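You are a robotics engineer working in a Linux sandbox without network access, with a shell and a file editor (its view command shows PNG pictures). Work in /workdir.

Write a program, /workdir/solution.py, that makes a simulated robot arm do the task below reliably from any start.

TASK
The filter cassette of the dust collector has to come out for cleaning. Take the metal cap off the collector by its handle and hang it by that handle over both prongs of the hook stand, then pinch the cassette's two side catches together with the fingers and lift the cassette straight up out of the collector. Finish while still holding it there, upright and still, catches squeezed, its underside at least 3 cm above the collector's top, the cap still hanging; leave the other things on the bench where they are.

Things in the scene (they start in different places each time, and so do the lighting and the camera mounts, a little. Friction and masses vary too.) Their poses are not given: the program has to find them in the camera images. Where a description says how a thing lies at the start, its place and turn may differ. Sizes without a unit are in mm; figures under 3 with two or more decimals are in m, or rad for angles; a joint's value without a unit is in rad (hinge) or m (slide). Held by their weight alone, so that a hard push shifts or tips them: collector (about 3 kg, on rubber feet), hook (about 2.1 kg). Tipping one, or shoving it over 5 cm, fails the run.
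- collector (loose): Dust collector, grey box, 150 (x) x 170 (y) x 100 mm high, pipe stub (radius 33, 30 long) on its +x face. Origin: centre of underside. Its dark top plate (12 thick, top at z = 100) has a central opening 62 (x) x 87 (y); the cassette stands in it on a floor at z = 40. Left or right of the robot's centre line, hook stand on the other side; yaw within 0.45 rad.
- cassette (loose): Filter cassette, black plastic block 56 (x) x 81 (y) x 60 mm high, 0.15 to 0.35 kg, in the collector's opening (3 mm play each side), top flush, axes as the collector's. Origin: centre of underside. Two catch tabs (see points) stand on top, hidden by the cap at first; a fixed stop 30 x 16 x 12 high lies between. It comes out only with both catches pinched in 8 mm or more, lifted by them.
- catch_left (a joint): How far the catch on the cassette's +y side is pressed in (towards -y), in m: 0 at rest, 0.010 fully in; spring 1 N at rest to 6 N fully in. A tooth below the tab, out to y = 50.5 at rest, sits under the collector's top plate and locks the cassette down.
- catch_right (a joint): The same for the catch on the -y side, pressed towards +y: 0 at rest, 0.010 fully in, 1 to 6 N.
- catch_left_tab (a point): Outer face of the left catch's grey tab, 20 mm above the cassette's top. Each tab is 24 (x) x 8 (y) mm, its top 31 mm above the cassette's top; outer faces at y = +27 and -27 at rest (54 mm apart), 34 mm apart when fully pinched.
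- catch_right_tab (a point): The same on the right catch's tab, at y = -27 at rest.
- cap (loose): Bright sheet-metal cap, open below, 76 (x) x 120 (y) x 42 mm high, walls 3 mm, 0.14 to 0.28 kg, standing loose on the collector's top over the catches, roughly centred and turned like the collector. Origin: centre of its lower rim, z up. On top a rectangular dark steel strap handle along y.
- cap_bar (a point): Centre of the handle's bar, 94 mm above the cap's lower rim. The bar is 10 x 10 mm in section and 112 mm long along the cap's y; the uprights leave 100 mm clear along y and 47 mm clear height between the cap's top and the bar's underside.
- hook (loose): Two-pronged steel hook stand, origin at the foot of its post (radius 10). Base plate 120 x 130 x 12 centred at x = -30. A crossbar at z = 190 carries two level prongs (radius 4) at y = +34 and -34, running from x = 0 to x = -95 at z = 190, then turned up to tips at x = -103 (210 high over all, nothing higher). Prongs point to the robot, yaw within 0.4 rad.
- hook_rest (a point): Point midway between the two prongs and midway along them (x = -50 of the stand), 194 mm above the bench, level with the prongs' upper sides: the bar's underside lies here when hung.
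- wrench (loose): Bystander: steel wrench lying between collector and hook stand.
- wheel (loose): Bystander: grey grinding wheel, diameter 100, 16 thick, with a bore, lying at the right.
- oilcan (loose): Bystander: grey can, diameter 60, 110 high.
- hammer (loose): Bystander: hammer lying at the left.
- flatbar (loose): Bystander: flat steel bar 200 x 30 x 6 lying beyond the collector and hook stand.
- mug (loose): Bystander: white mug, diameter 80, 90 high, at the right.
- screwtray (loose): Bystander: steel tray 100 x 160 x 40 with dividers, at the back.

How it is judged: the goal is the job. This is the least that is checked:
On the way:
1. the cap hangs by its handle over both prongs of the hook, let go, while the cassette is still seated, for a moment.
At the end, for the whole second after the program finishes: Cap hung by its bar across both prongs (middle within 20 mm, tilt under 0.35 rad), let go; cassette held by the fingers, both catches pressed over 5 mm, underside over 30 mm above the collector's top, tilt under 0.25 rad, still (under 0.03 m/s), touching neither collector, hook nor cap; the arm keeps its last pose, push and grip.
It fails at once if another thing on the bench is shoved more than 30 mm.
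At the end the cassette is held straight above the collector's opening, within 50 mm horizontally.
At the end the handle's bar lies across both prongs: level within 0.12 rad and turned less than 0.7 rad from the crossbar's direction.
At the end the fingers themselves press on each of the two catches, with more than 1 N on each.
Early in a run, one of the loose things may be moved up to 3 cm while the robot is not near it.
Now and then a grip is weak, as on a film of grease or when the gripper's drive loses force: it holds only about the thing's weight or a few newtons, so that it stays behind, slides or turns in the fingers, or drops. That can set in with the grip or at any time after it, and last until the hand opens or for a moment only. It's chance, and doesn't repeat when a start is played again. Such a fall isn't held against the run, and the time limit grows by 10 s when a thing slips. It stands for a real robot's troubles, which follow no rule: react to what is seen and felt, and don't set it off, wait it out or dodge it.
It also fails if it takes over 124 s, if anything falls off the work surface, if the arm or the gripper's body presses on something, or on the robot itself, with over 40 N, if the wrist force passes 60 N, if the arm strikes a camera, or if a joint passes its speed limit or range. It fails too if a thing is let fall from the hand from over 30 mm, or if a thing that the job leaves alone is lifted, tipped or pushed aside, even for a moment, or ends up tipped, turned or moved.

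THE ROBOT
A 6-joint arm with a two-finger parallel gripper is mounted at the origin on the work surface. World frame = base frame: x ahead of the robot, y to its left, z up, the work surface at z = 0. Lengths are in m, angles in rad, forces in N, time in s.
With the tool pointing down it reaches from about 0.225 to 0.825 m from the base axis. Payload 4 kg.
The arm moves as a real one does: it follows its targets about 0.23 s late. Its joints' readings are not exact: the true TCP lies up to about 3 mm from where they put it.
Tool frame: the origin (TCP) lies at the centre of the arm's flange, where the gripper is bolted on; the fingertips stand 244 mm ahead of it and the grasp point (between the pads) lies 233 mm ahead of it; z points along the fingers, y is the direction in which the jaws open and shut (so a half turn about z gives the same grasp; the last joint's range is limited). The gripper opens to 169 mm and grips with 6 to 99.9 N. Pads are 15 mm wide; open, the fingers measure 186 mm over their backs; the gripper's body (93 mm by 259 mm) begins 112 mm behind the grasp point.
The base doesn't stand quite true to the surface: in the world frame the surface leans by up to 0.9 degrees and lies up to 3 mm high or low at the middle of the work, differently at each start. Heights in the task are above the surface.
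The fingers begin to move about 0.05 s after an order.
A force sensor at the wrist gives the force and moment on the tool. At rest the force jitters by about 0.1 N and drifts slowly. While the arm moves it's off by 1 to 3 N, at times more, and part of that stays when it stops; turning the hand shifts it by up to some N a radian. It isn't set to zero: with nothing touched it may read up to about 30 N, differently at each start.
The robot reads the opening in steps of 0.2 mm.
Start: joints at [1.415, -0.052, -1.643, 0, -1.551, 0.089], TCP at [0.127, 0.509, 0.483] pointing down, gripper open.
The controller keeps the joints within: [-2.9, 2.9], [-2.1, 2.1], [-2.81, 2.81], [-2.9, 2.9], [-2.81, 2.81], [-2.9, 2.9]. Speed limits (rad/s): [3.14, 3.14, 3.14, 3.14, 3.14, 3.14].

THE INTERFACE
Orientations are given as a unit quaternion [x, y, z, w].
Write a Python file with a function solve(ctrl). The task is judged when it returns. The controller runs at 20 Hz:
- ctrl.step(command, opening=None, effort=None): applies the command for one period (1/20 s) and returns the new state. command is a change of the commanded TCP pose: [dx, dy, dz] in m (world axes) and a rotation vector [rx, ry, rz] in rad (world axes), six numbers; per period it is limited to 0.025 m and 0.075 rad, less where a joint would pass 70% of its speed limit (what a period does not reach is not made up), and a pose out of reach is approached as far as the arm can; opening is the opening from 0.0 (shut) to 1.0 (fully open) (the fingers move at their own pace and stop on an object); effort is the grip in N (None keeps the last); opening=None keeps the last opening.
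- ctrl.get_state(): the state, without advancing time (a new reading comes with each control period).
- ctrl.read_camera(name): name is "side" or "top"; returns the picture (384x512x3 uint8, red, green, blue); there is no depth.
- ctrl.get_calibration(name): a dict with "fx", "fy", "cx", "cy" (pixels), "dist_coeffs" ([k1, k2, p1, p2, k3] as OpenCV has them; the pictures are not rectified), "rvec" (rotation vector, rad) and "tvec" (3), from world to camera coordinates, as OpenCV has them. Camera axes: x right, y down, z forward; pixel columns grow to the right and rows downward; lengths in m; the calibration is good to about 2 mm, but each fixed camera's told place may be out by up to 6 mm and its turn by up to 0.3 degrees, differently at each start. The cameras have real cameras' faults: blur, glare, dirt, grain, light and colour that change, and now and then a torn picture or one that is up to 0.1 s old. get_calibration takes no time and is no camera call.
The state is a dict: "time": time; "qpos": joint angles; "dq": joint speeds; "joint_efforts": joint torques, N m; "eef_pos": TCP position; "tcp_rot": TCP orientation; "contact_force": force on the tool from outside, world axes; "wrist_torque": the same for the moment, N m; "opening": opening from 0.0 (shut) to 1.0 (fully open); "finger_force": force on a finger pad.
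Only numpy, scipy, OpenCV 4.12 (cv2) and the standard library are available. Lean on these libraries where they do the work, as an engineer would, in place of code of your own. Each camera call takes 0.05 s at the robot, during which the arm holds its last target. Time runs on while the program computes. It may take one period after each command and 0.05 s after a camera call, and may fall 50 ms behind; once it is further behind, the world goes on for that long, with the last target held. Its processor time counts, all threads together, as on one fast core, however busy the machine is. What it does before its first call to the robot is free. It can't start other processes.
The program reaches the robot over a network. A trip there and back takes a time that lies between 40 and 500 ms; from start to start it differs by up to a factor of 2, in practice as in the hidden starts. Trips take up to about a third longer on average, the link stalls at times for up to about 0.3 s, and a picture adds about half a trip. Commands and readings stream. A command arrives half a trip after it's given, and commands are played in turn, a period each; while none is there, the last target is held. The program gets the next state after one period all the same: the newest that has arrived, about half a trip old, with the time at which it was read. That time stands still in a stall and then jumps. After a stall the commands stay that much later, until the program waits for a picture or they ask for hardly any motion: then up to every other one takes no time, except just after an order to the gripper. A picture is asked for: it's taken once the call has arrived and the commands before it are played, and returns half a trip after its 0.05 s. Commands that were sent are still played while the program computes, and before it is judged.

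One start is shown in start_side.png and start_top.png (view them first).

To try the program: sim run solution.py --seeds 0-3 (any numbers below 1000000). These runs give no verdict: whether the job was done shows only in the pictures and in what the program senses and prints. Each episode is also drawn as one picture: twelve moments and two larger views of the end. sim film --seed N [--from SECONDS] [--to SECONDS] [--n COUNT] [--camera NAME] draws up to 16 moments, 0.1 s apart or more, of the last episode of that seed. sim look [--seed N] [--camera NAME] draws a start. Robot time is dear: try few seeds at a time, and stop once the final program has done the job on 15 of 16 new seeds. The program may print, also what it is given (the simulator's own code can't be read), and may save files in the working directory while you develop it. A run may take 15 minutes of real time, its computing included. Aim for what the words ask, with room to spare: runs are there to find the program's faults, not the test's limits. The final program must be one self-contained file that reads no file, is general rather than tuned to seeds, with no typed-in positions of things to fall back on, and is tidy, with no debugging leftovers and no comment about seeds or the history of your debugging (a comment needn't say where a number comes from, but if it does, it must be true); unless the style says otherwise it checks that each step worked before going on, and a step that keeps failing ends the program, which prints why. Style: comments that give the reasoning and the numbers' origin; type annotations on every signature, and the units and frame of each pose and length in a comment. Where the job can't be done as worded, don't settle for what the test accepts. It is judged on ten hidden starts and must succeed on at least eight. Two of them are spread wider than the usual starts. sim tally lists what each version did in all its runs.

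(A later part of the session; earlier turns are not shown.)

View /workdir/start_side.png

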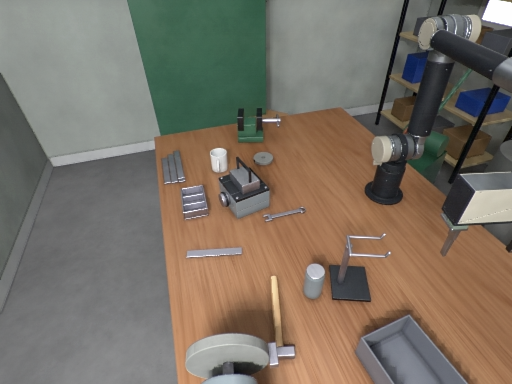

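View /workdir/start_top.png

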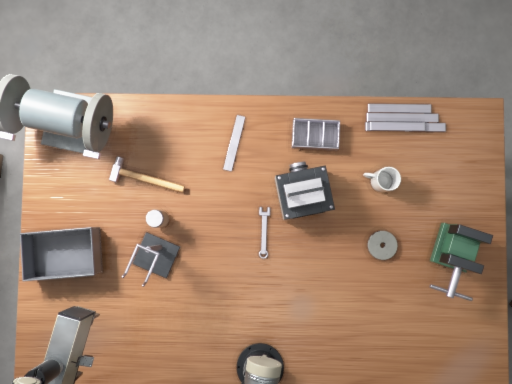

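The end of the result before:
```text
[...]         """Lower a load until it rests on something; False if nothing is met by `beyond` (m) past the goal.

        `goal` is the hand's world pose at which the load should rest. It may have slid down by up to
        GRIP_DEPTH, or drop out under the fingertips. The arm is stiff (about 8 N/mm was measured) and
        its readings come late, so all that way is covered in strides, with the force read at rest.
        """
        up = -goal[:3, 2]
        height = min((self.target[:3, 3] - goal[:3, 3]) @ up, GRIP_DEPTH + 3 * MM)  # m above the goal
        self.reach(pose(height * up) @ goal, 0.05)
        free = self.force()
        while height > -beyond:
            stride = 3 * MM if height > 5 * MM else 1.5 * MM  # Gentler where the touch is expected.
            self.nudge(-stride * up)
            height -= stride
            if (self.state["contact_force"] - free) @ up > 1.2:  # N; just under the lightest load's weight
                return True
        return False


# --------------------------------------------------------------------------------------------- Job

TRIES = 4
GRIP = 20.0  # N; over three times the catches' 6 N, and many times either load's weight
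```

```bash
cd /workdir; md5sum solution.py; sim run solution.py --seeds 1000-1007 | grep -v -e printed
```

```text
b154e0884ceca29f45e664c87434f4ff  solution.py
seed 1000: ran (54.63 s, 1.34 s of it while the program computed)
  peaks (forces smoothed over 0.04 s; joint_speed as a share of its limit): {'wrist_N': 7.06, 'joint_speed': 0.55}
     11.6 s  hook at (489.5, 163.7, -1.7) mm, yaw 0.20, tilt 0.01, support 0.49
     11.6 s  collector at (666.1, -137.0, 2.0) mm, yaw -0.26, tilt 0.00, support 0.44
     11.6 s  cap at (669.0, -134.1, 101.9) mm, yaw -0.30, tilt 0.00, support 0.53
     43.0 s  cap at (-58.3, 1.0, 104.0) mm, yaw -0.00, tilt 0.01 from the hook, support 0.43
     43.0 s  cassette at (1.5, 1.0, 41.0) mm, yaw 0.01, tilt 0.01 from the collector, support 0.31
     49.5 s  tabs pinched to 31.3 mm with 19.9 N
     53.0 s  done: the cap hangs and the cassette is held above the collector
seed 1001: ran (50.19 s, 1.32 s of it while the program computed)
  peaks (forces smoothed over 0.04 s; joint_speed as a share of its limit): {'wrist_N': 7.83, 'joint_speed': 0.55}
     11.3 s  hook at (621.7, -103.3, -1.2) mm, yaw -0.32, tilt 0.00, support 0.43
     11.3 s  collector at (624.2, 125.5, 0.9) mm, yaw 0.32, tilt 0.00, support 0.46
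     11.3 s  cap at (623.1, 125.6, 100.7) mm, yaw 0.30, tilt 0.00, support 0.46
     39.0 s  cap at (-56.8, 0.4, 105.0) mm, yaw -0.00, tilt 0.01 from the hook, support 0.42
     39.0 s  cassette at (1.9, -0.1, 41.0) mm, yaw 0.00, tilt 0.01 from the collector, support 0.40
     45.3 s  tabs pinched to 31.3 mm with 20.0 N
     48.6 s  done: the cap hangs and the cassette is held above the collector
seed 1002: ran (57.18 s, 1.3 s of it while the program computed)
  peaks (forces smoothed over 0.04 s; joint_speed as a share of its limit): {'wrist_N': 8.26, 'joint_speed': 0.55}
     11.9 s  hook at (658.6, 310.1, 2.8) mm, yaw -0.30, tilt 0.00, support 0.50
     11.9 s  collector at (522.4, -236.2, 2.2) mm, yaw -0.10, tilt 0.00, support 0.51
     11.9 s  cap at (525.4, -238.9, 102.4) mm, yaw -0.16, tilt 0.00, support 0.51
     45.6 s  cap at (-59.2, 1.4, 103.6) mm, yaw -0.00, tilt 0.01 from the hook, support 0.49
     45.6 s  cassette at (0.0, 1.9, 40.2) mm, yaw -0.00, tilt 0.01 from the collector, support 0.34
     51.9 s  tabs pinched to 31.5 mm with 20.0 N
     55.5 s  done: the cap hangs and the cassette is held above the collector
seed 1003: ran (50.55 s, 1.3 s of it while the program computed)
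  peaks (forces smoothed over 0.04 s; joint_speed as a share of its limit): {'wrist_N': 8.2, 'joint_speed': 0.55}
     11.2 s  hook at (689.8, -248.6, -0.9) mm, yaw 0.07, tilt 0.00, support 0.50
     11.2 s  collector at (445.4, 220.1, 3.1) mm, yaw 0.15, tilt 0.00, support 0.43
     11.2 s  cap at (447.1, 219.6, 102.6) mm, yaw 0.15, tilt 0.00, support 0.47
     39.4 s  cap at (-57.4, -1.1, 105.4) mm, yaw 0.00, tilt 0.01 from the hook, support 0.26
     39.4 s  cassette at (-0.8, 0.6, 40.6) mm, yaw -0.01, tilt 0.01 from the collector, support 0.42
     45.5 s  tabs pinched to 31.3 mm with 20.0 N
     48.9 s  done: the cap hangs and the cassette is held above the collector
seed 1004: ran (51.19 s, 1.4 s of it while the program computed)
  peaks (forces smoothed over 0.04 s; joint_speed as a share of its limit): {'wrist_N': 7.68, 'joint_speed': 0.55}
     11.4 s  hook at (640.7, -210.3, -1.2) mm, yaw 0.05, tilt 0.00, support 0.46
     11.4 s  collector at (521.0, 251.0, 3.4) mm, yaw -0.11, tilt 0.00, support 0.43
     11.4 s  cap at (519.8, 249.1, 102.8) mm, yaw -0.08, tilt 0.00, support 0.56
     40.2 s  cap at (-56.6, -0.9, 104.6) mm, yaw 0.00, tilt 0.02 from the hook, support 0.38
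     40.2 s  cassette at (-0.4, 3.3, 41.2) mm, yaw 0.01, tilt 0.02 from the collector, support 0.39
     46.3 s  tabs pinched to 31.3 mm with 20.0 N
     49.6 s  done: the cap hangs and the cassette is held above the collector
seed 1005: ran (54.59 s, 1.14 s of it while the program computed)
  peaks (forces smoothed over 0.04 s; joint_speed as a share of its limit): {'wrist_N': 8.26, 'joint_speed': 0.55}
     13.0 s  hook at (567.1, -121.5, -1.9) mm, yaw -0.01, tilt 0.00, support 0.46
     13.0 s  collector at (402.6, 131.7, 1.2) mm, yaw 0.12, tilt 0.00, support 0.45
     13.0 s  cap at (402.2, 131.4, 100.4) mm, yaw 0.15, tilt 0.00, support 0.51
     43.2 s  cap at (-58.6, -0.4, 104.2) mm, yaw -0.00, tilt 0.00 from the hook, support 0.31
     43.2 s  cassette at (-0.3, 3.1, 40.4) mm, yaw 0.00, tilt 0.00 from the collector, support 0.39
     49.3 s  tabs pinched to 31.3 mm with 20.0 N
     52.9 s  done: the cap hangs and the cassette is held above the collector
seed 1006: ran (53.59 s, 1.94 s of it while the program computed)
  peaks (forces smoothed over 0.04 s; joint_speed as a share of its limit): {'wrist_N': 7.81, 'joint_speed': 0.53}
     12.2 s  hook at (591.2, 277.9, 4.4) mm, yaw -0.12, tilt 0.00, support 0.52
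     12.2 s  collector at (499.1, -124.9, 0.4) mm, yaw -0.24, tilt 0.00, support 0.50
     12.2 s  cap at (501.5, -120.1, 99.9) mm, yaw -0.25, tilt 0.00, support 0.54
     42.2 s  cap at (-59.9, 0.3, 104.0) mm, yaw -0.00, tilt 0.00 from the hook, support 0.43
     42.2 s  cassette at (0.4, 1.4, 39.1) mm, yaw -0.00, tilt 0.00 from the collector, support 0.47
     48.4 s  tabs pinched to 31.3 mm with 20.0 N
     51.9 s  done: the cap hangs and the cassette is held above the collector
seed 1007: ran (55.13 s, 1.84 s of it while the program computed)
  peaks (forces smoothed over 0.04 s; joint_speed as a share of its limit): {'wrist_N': 6.83, 'joint_speed': 0.55}
     11.9 s  hook at (567.4, 255.9, -1.5) mm, yaw -0.25, tilt 0.01, support 0.41
     11.9 s  collector at (598.9, -237.1, 0.6) mm, yaw -0.27, tilt 0.00, support 0.45
     11.9 s  cap at (600.8, -228.9, 100.2) mm, yaw -0.25, tilt 0.00, support 0.50
     43.6 s  cap at (-60.0, 0.7, 103.6) mm, yaw -0.01, tilt 0.00 from the hook, support 0.43
     43.6 s  cassette at (-1.7, 1.4, 39.1) mm, yaw 0.00, tilt 0.01 from the collector, support 0.45
     50.0 s  tabs pinched to 31.3 mm with 20.0 N
     53.5 s  done: the cap hangs and the cassette is held above the collector
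seed 1000 drawn, picture: /workdir/pics/film_74_1000.png
seed 1001 drawn, picture: /workdir/pics/film_74_1001.png
seed 1002 drawn, picture: /workdir/pics/film_74_1002.png
seed 1003 drawn, picture: /workdir/pics/film_74_1003.png
seed 1004 drawn, picture: /workdir/pics/film_74_1004.png
seed 1005 drawn, picture: /workdir/pics/film_74_1005.png
seed 1006 drawn, picture: /workdir/pics/film_74_1006.png
seed 1007 drawn, picture: /workdir/pics/film_74_1007.png
8 run
```

```bash
cd /workdir; sim run solution.py --seeds 1008-1015 | grep -v -e printed -e drawn; python3 -c "
import cv2,numpy as np,glob
for name,rg in (('a',range(1000,1008)),('b',range(1008,1016))):
    T=[]
    for s in rg:
        im=cv2.imread(glob.glob(f'pics/film_*_{s}.png')[0])[675:]
        o=np.vstack([cv2.resize(im[90:370,800:1060],(480,517),interpolation=cv2.INTER_CUBIC),cv2.resize(im[130:340,120:480],(480,280),interpolation=cv2.INTER_CUBIC)])
        cv2.putText(o,str(s),(5,22),0,0.8,(0,255,255),2); T.append(o)
    cv2.imwrite(f'/tmp/{name}.png',np.vstack([np.hstack(T[:4]),np.hstack(T[4:])]))
"; sim tally | tail -4
```

View /tmp/a.png

View /tmp/b.png

```text
seed 1008: ran (56.2 s, 1.38 s of it while the program computed)
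  peaks (forces smoothed over 0.04 s; joint_speed as a share of its limit): {'wrist_N': 8.4, 'joint_speed': 0.55}
     12.1 s  hook at (466.7, 292.4, 4.2) mm, yaw -0.38, tilt 0.01, support 0.49
     12.1 s  collector at (662.5, -187.4, 2.9) mm, yaw 0.43, tilt 0.00, support 0.47
     12.1 s  cap at (663.8, -186.8, 102.8) mm, yaw 0.43, tilt 0.00, support 0.49
     44.2 s  cap at (-60.4, 0.8, 103.7) mm, yaw -0.01, tilt 0.01 from the hook, support 0.40
     44.2 s  cassette at (-0.1, 0.1, 40.0) mm, yaw -0.00, tilt 0.01 from the collector, support 0.37
     51.0 s  tabs pinched to 31.3 mm with 20.0 N
     54.5 s  done: the cap hangs and the cassette is held above the collector
seed 1009: ran (50.81 s, 1.34 s of it while the program computed)
  peaks (forces smoothed over 0.04 s; joint_speed as a share of its limit): {'wrist_N': 8.44, 'joint_speed': 0.61}
     11.4 s  hook at (437.4, -268.2, -2.7) mm, yaw 0.00, tilt 0.00, support 0.52
     11.4 s  collector at (456.9, 193.1, 2.5) mm, yaw -0.19, tilt 0.00, support 0.45
     11.4 s  cap at (454.8, 190.7, 101.8) mm, yaw -0.17, tilt 0.00, support 0.52
     40.0 s  cap at (-58.3, -1.3, 104.8) mm, yaw -0.01, tilt 0.01 from the hook, support 0.38
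     40.0 s  cassette at (-1.1, 2.6, 40.4) mm, yaw 0.00, tilt 0.00 from the collector, support 0.34
     45.9 s  tabs pinched to 31.3 mm with 20.0 N
     49.2 s  done: the cap hangs and the cassette is held above the collector
seed 1010: ran (54.58 s, 1.38 s of it while the program computed)
  peaks (forces smoothed over 0.04 s; joint_speed as a share of its limit): {'wrist_N': 6.57, 'joint_speed': 0.55}
     11.3 s  hook at (403.6, 343.3, 3.6) mm, yaw 0.06, tilt 0.00, support 0.50
     11.3 s  collector at (676.3, -94.6, 2.9) mm, yaw 0.43, tilt 0.00, support 0.49
     11.3 s  cap at (677.1, -90.0, 102.9) mm, yaw 0.46, tilt 0.00, support 0.54
     42.8 s  cap at (-59.8, 0.7, 104.1) mm, yaw -0.01, tilt 0.01 from the hook, support 0.42
     42.8 s  cassette at (0.9, 0.2, 40.4) mm, yaw -0.01, tilt 0.00 from the collector, support 0.44
     49.4 s  tabs pinched to 31.3 mm with 20.0 N
     52.9 s  done: the cap hangs and the cassette is held above the collector
seed 1011: ran (51.82 s, 1.29 s of it while the program computed)
  peaks (forces smoothed over 0.04 s; joint_speed as a share of its limit): {'wrist_N': 8.44, 'joint_speed': 0.6}
     10.9 s  hook at (482.9, 336.7, 5.1) mm, yaw 0.38, tilt 0.01, support 0.48
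     10.9 s  collector at (424.6, -236.2, 1.2) mm, yaw -0.37, tilt 0.00, support 0.51
     10.9 s  cap at (423.8, -244.2, 100.5) mm, yaw -0.41, tilt 0.00, support 0.55
     40.5 s  cap at (-57.6, 0.6, 103.2) mm, yaw -0.00, tilt 0.02 from the hook, support 0.38
     40.5 s  cassette at (1.1, -1.0, 39.6) mm, yaw 0.00, tilt 0.00 from the collector, support 0.30
     46.9 s  tabs pinched to 31.3 mm with 20.0 N
     50.2 s  done: the cap hangs and the cassette is held above the collector
seed 1012: ran (52.4 s, 1.3 s of it while the program computed)
  peaks (forces smoothed over 0.04 s; joint_speed as a share of its limit): {'wrist_N': 8.36, 'joint_speed': 0.55}
     11.3 s  hook at (469.3, -107.0, 3.3) mm, yaw -0.30, tilt 0.01, support 0.49
     11.3 s  collector at (542.5, 170.1, -1.2) mm, yaw 0.32, tilt 0.00, support 0.45
     11.3 s  cap at (542.8, 180.5, 99.9) mm, yaw 0.30, tilt 0.00, support 0.51
     41.2 s  cap at (-57.3, -1.0, 105.3) mm, yaw 0.00, tilt 0.00 from the hook, support 0.37
     41.2 s  cassette at (2.6, 4.0, 42.6) mm, yaw 0.00, tilt 0.01 from the collector, support 0.37
     47.3 s  tabs pinched to 31.5 mm with 20.0 N
     50.8 s  done: the cap hangs and the cassette is held above the collector
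seed 1013: ran (51.94 s, 1.32 s of it while the program computed)
  peaks (forces smoothed over 0.04 s; joint_speed as a share of its limit): {'wrist_N': 7.4, 'joint_speed': 0.55}
     11.8 s  hook at (625.9, -201.9, -2.2) mm, yaw 0.05, tilt 0.00, support 0.50
     11.8 s  collector at (582.1, 147.8, -1.1) mm, yaw -0.05, tilt 0.00, support 0.43
     11.8 s  cap at (586.3, 156.0, 99.2) mm, yaw 0.01, tilt 0.00, support 0.54
     41.0 s  cap at (-56.5, -2.5, 104.6) mm, yaw -0.01, tilt 0.01 from the hook, support 0.36
     41.0 s  cassette at (1.4, 3.4, 41.7) mm, yaw -0.00, tilt 0.00 from the collector, support 0.41
     47.1 s  tabs pinched to 31.3 mm with 20.0 N
     50.4 s  done: the cap hangs and the cassette is held above the collector
seed 1014: ran (56.57 s, 1.3 s of it while the program computed)
  peaks (forces smoothed over 0.04 s; joint_speed as a share of its limit): {'wrist_N': 6.84, 'joint_speed': 0.57}
     12.1 s  hook at (463.3, 287.1, -0.4) mm, yaw 0.12, tilt 0.00, support 0.52
     12.1 s  collector at (636.5, -176.4, 1.9) mm, yaw 0.45, tilt 0.00, support 0.51
     12.1 s  cap at (636.1, -173.7, 101.8) mm, yaw 0.45, tilt 0.00, support 0.52
     44.6 s  cap at (-58.2, 0.2, 103.8) mm, yaw -0.01, tilt 0.01 from the hook, support 0.44
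     44.6 s  cassette at (0.4, 1.4, 39.6) mm, yaw -0.00, tilt 0.00 from the collector, support 0.40
     51.3 s  tabs pinched to 31.3 mm with 20.0 N
     54.8 s  done: the cap hangs and the cassette is held above the collector
seed 1015: ran (52.98 s, 2.03 s of it while the program computed)
  peaks (forces smoothed over 0.04 s; joint_speed as a share of its limit): {'wrist_N': 7.33, 'joint_speed': 0.55}
     11.6 s  hook at (500.1, 220.7, 1.9) mm, yaw 0.16, tilt 0.00, support 0.50
     11.6 s  collector at (637.1, -194.4, 0.8) mm, yaw -0.37, tilt 0.00, support 0.45
     11.6 s  cap at (638.9, -191.7, 100.6) mm, yaw -0.35, tilt 0.00, support 0.53
     41.6 s  cap at (-59.7, 1.2, 104.7) mm, yaw -0.00, tilt 0.00 from the hook, support 0.43
     41.6 s  cassette at (-0.2, -0.8, 39.7) mm, yaw -0.00, tilt 0.01 from the collector, support 0.34
     48.0 s  tabs pinched to 31.3 mm with 20.0 N
     51.4 s  done: the cap hangs and the cassette is held above the collector
8 run
version 12, dev/try.py: 4 runs, on seeds 0-3; peak wrist force 48 N, highest fall 108 mm, largest shift of a thing to be left alone 0 mm
version 13, dev/try.py: 4 runs, on seeds 0-1,3-4; peak wrist force 46 N, highest fall 16 mm, largest shift of a thing to be left alone 0 mm
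version 14, dev/try.py: 4 runs, on seeds 0-1,3-4; peak wrist force 18 N, highest fall 19 mm, largest shift of a thing to be left alone 0 mm
version 15, solution.py as it stands: 16 runs, on seeds 1000-1015; peak wrist force 8 N, highest fall 0 mm, largest shift of a thing to be left alone 0 mm
```

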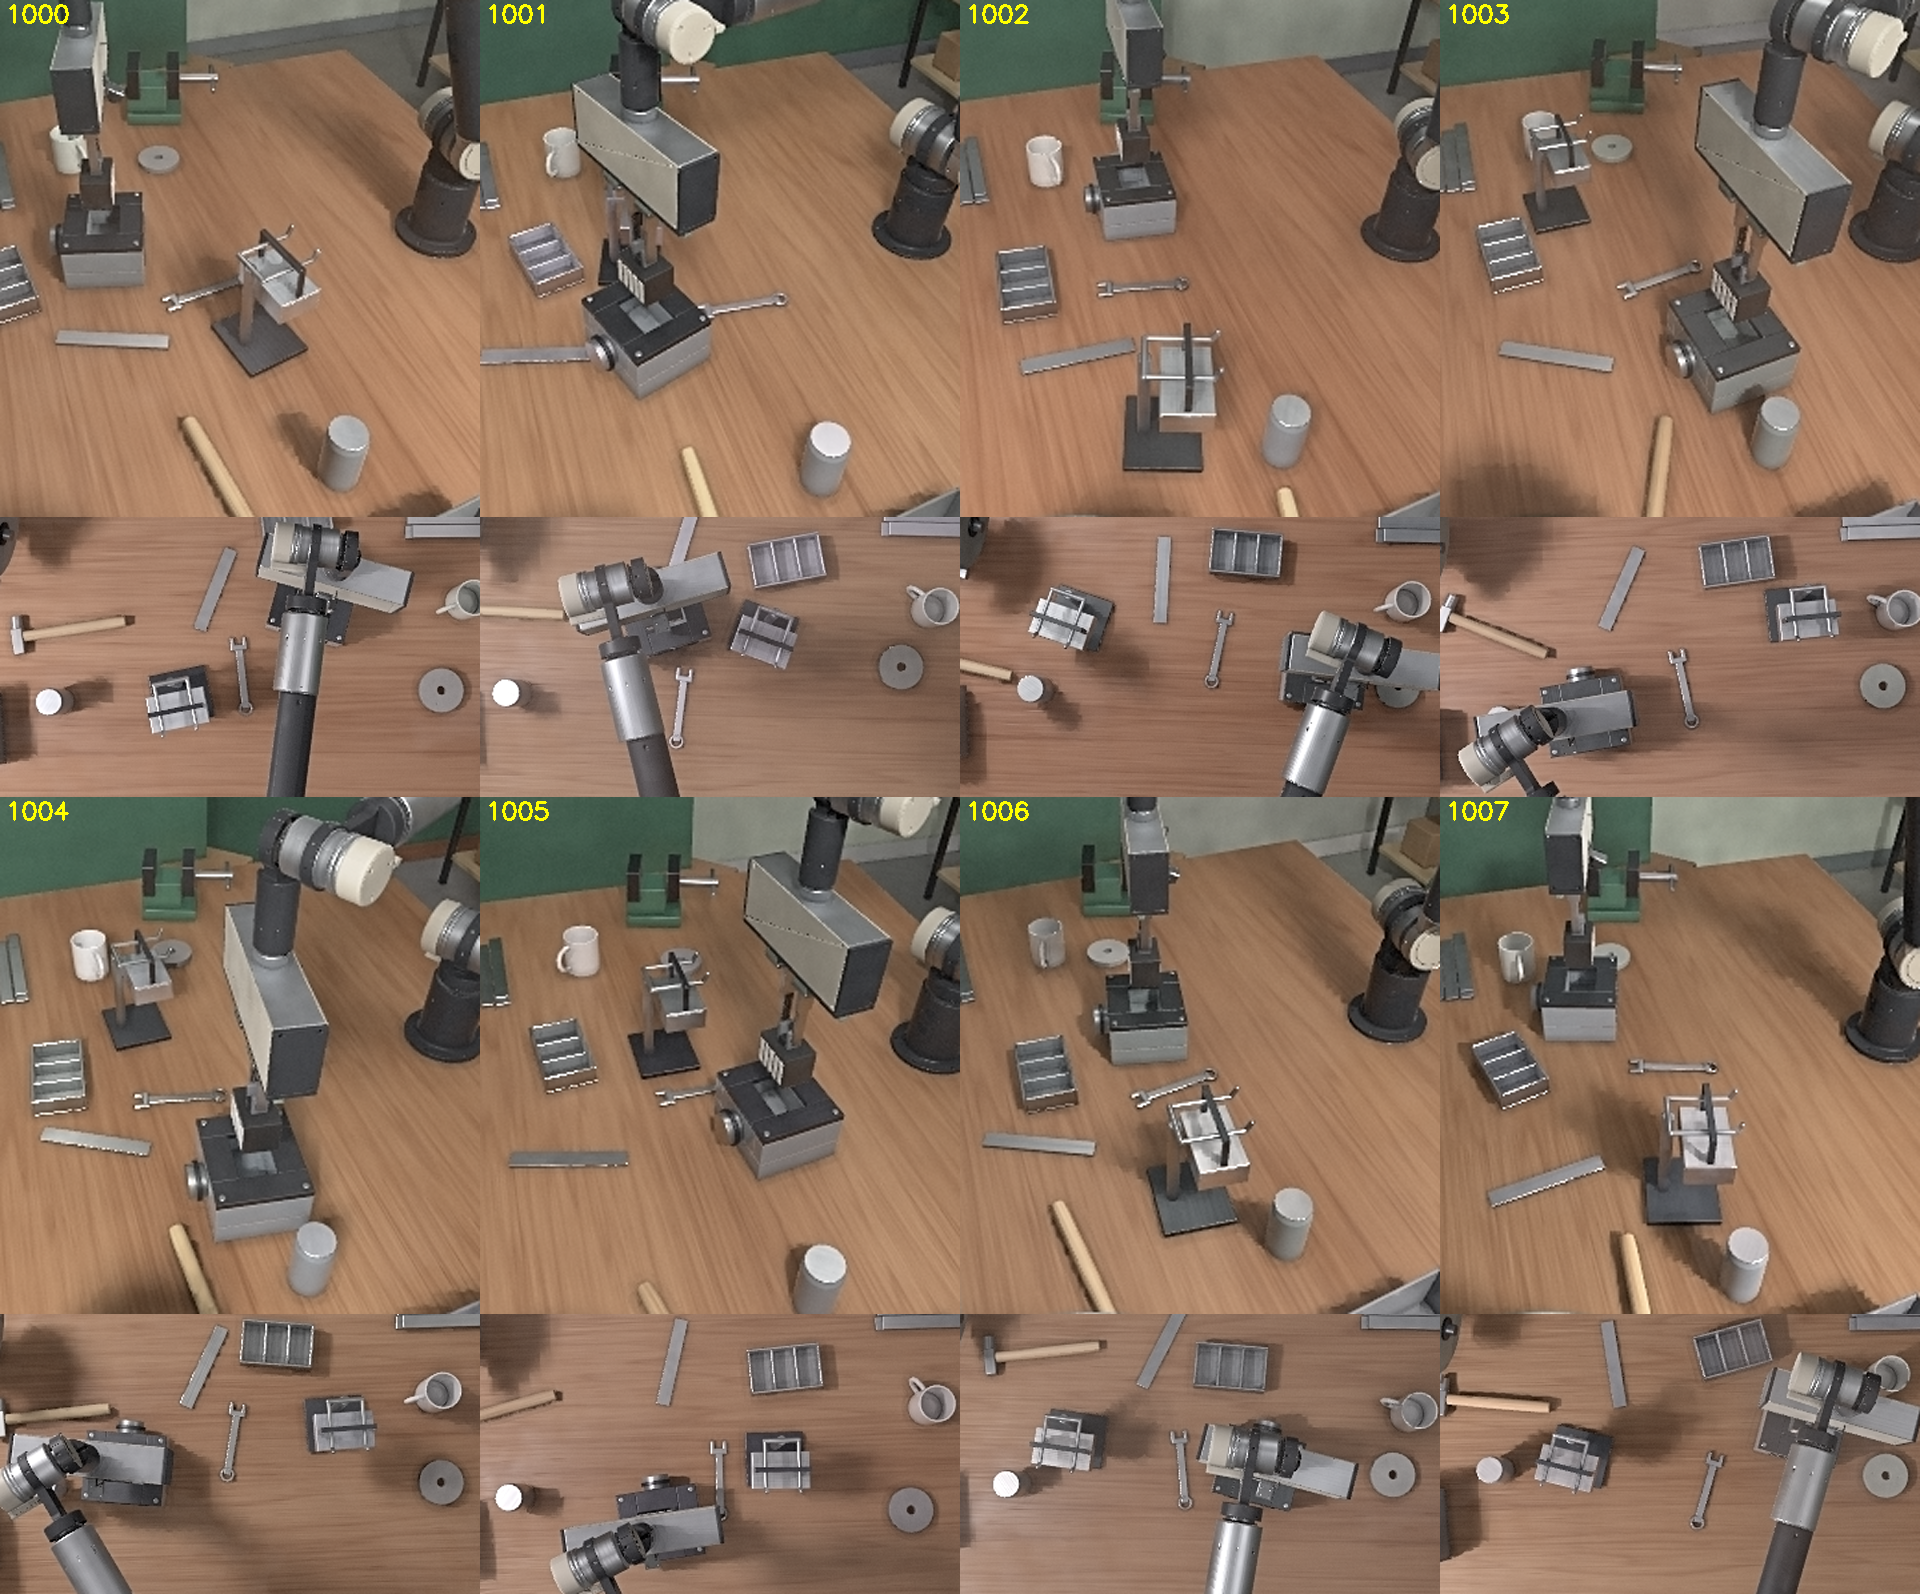

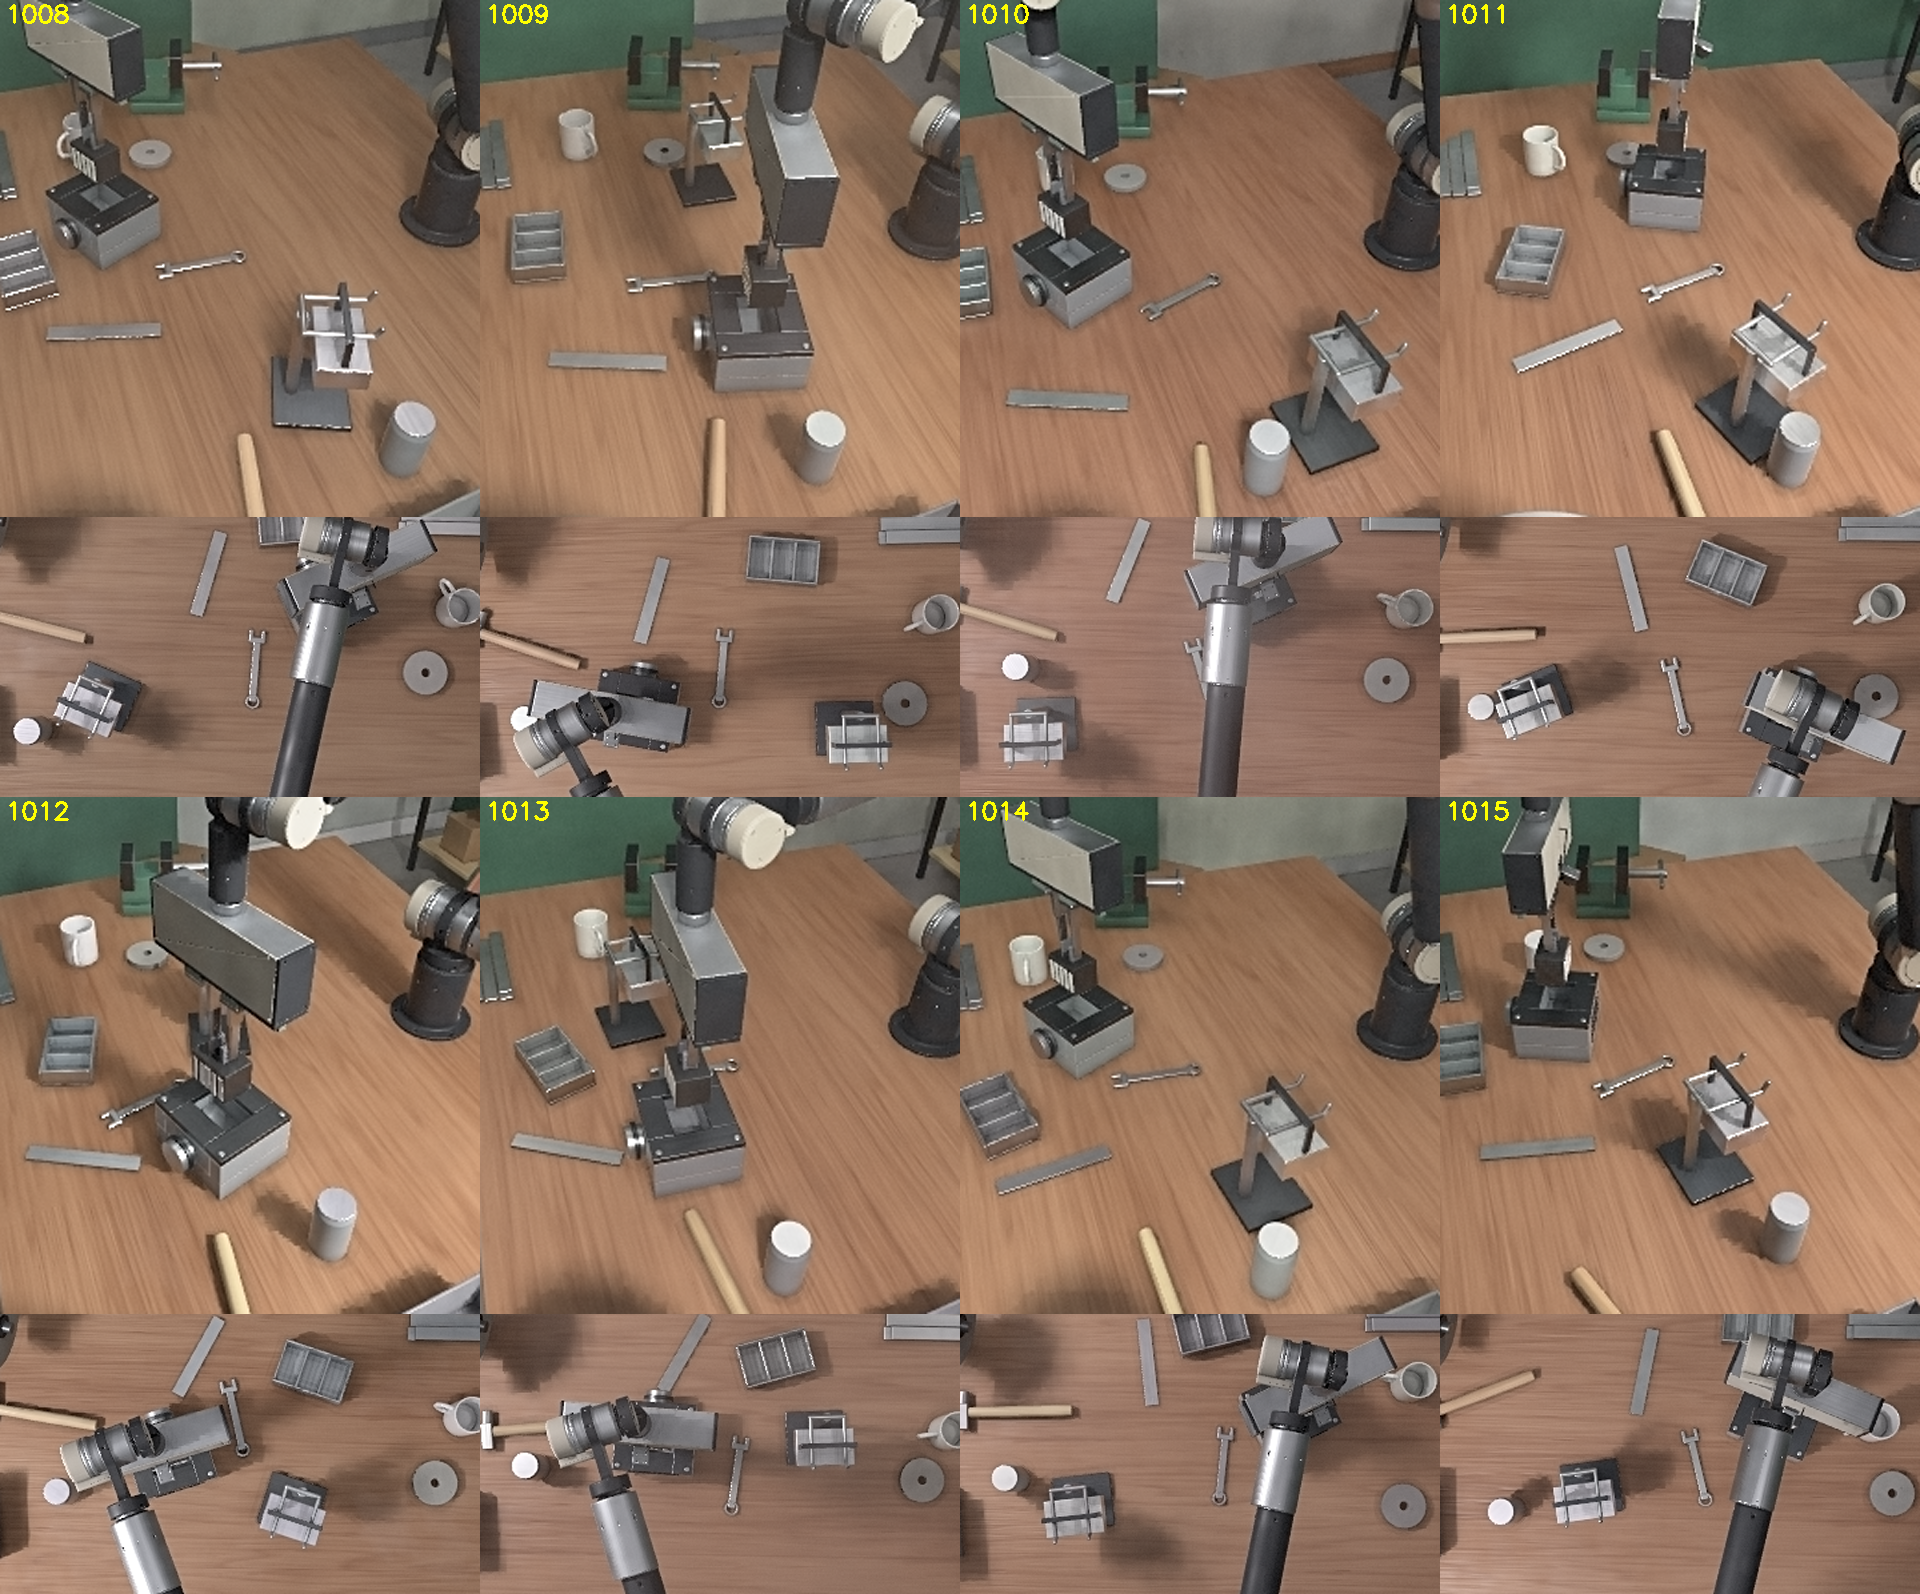

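```bash
cd /workdir && md5sum solution.py && sim tally | tail -30
```

```text
b154e0884ceca29f45e664c87434f4ff  solution.py
versions 1-3: 19 runs
version 4, dev/probe1.py: 6 runs, on seeds 8-13; peak wrist force 5 N, highest fall 0 mm, largest shift of a thing to be left alone 0 mm
version 5, dev/probe2.py: 3 runs, on seeds 3,7,12; peak wrist force 2 N, highest fall 0 mm, largest shift of a thing to be left alone 0 mm
version 6, dev/try.py: 2 runs, on seeds 0-1; peak wrist force 63 N, highest fall 0 mm, largest shift of a thing to be left alone 0 mm
version 7, dev/try.py: 4 runs, on seeds 1-4; peak wrist force 13 N, highest fall 0 mm, largest shift of a thing to be left alone 0 mm
version 8, dev/try.py: 4 runs, on seeds 4,8-9,11; peak wrist force 8 N, highest fall 0 mm, largest shift of a thing to be left alone 0 mm
version 9, dev/try.py: 4 runs, on seeds 0-3; peak wrist force 9 N, highest fall 132 mm, largest shift of a thing to be left alone 0 mm
version 10, dev/try.py: 8 runs, on seeds 20-27; peak wrist force 13 N, highest fall 0 mm, largest shift of a thing to be left alone 0 mm
version 11, dev/try.py: 4 runs, on seeds 0-3; peak wrist force 39 N, highest fall 32 mm, largest shift of a thing to be left alone 0 mm
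version 12, dev/try.py: 4 runs, on seeds 0-3; peak wrist force 48 N, highest fall 108 mm, largest shift of a thing to be left alone 0 mm
version 13, dev/try.py: 4 runs, on seeds 0-1,3-4; peak wrist force 46 N, highest fall 16 mm, largest shift of a thing to be left alone 0 mm
version 14, dev/try.py: 4 runs, on seeds 0-1,3-4; peak wrist force 18 N, highest fall 19 mm, largest shift of a thing to be left alone 0 mm
version 15, solution.py as it stands: 16 runs, on seeds 1000-1015; peak wrist force 8 N, highest fall 0 mm, largest shift of a thing to be left alone 0 mm
```

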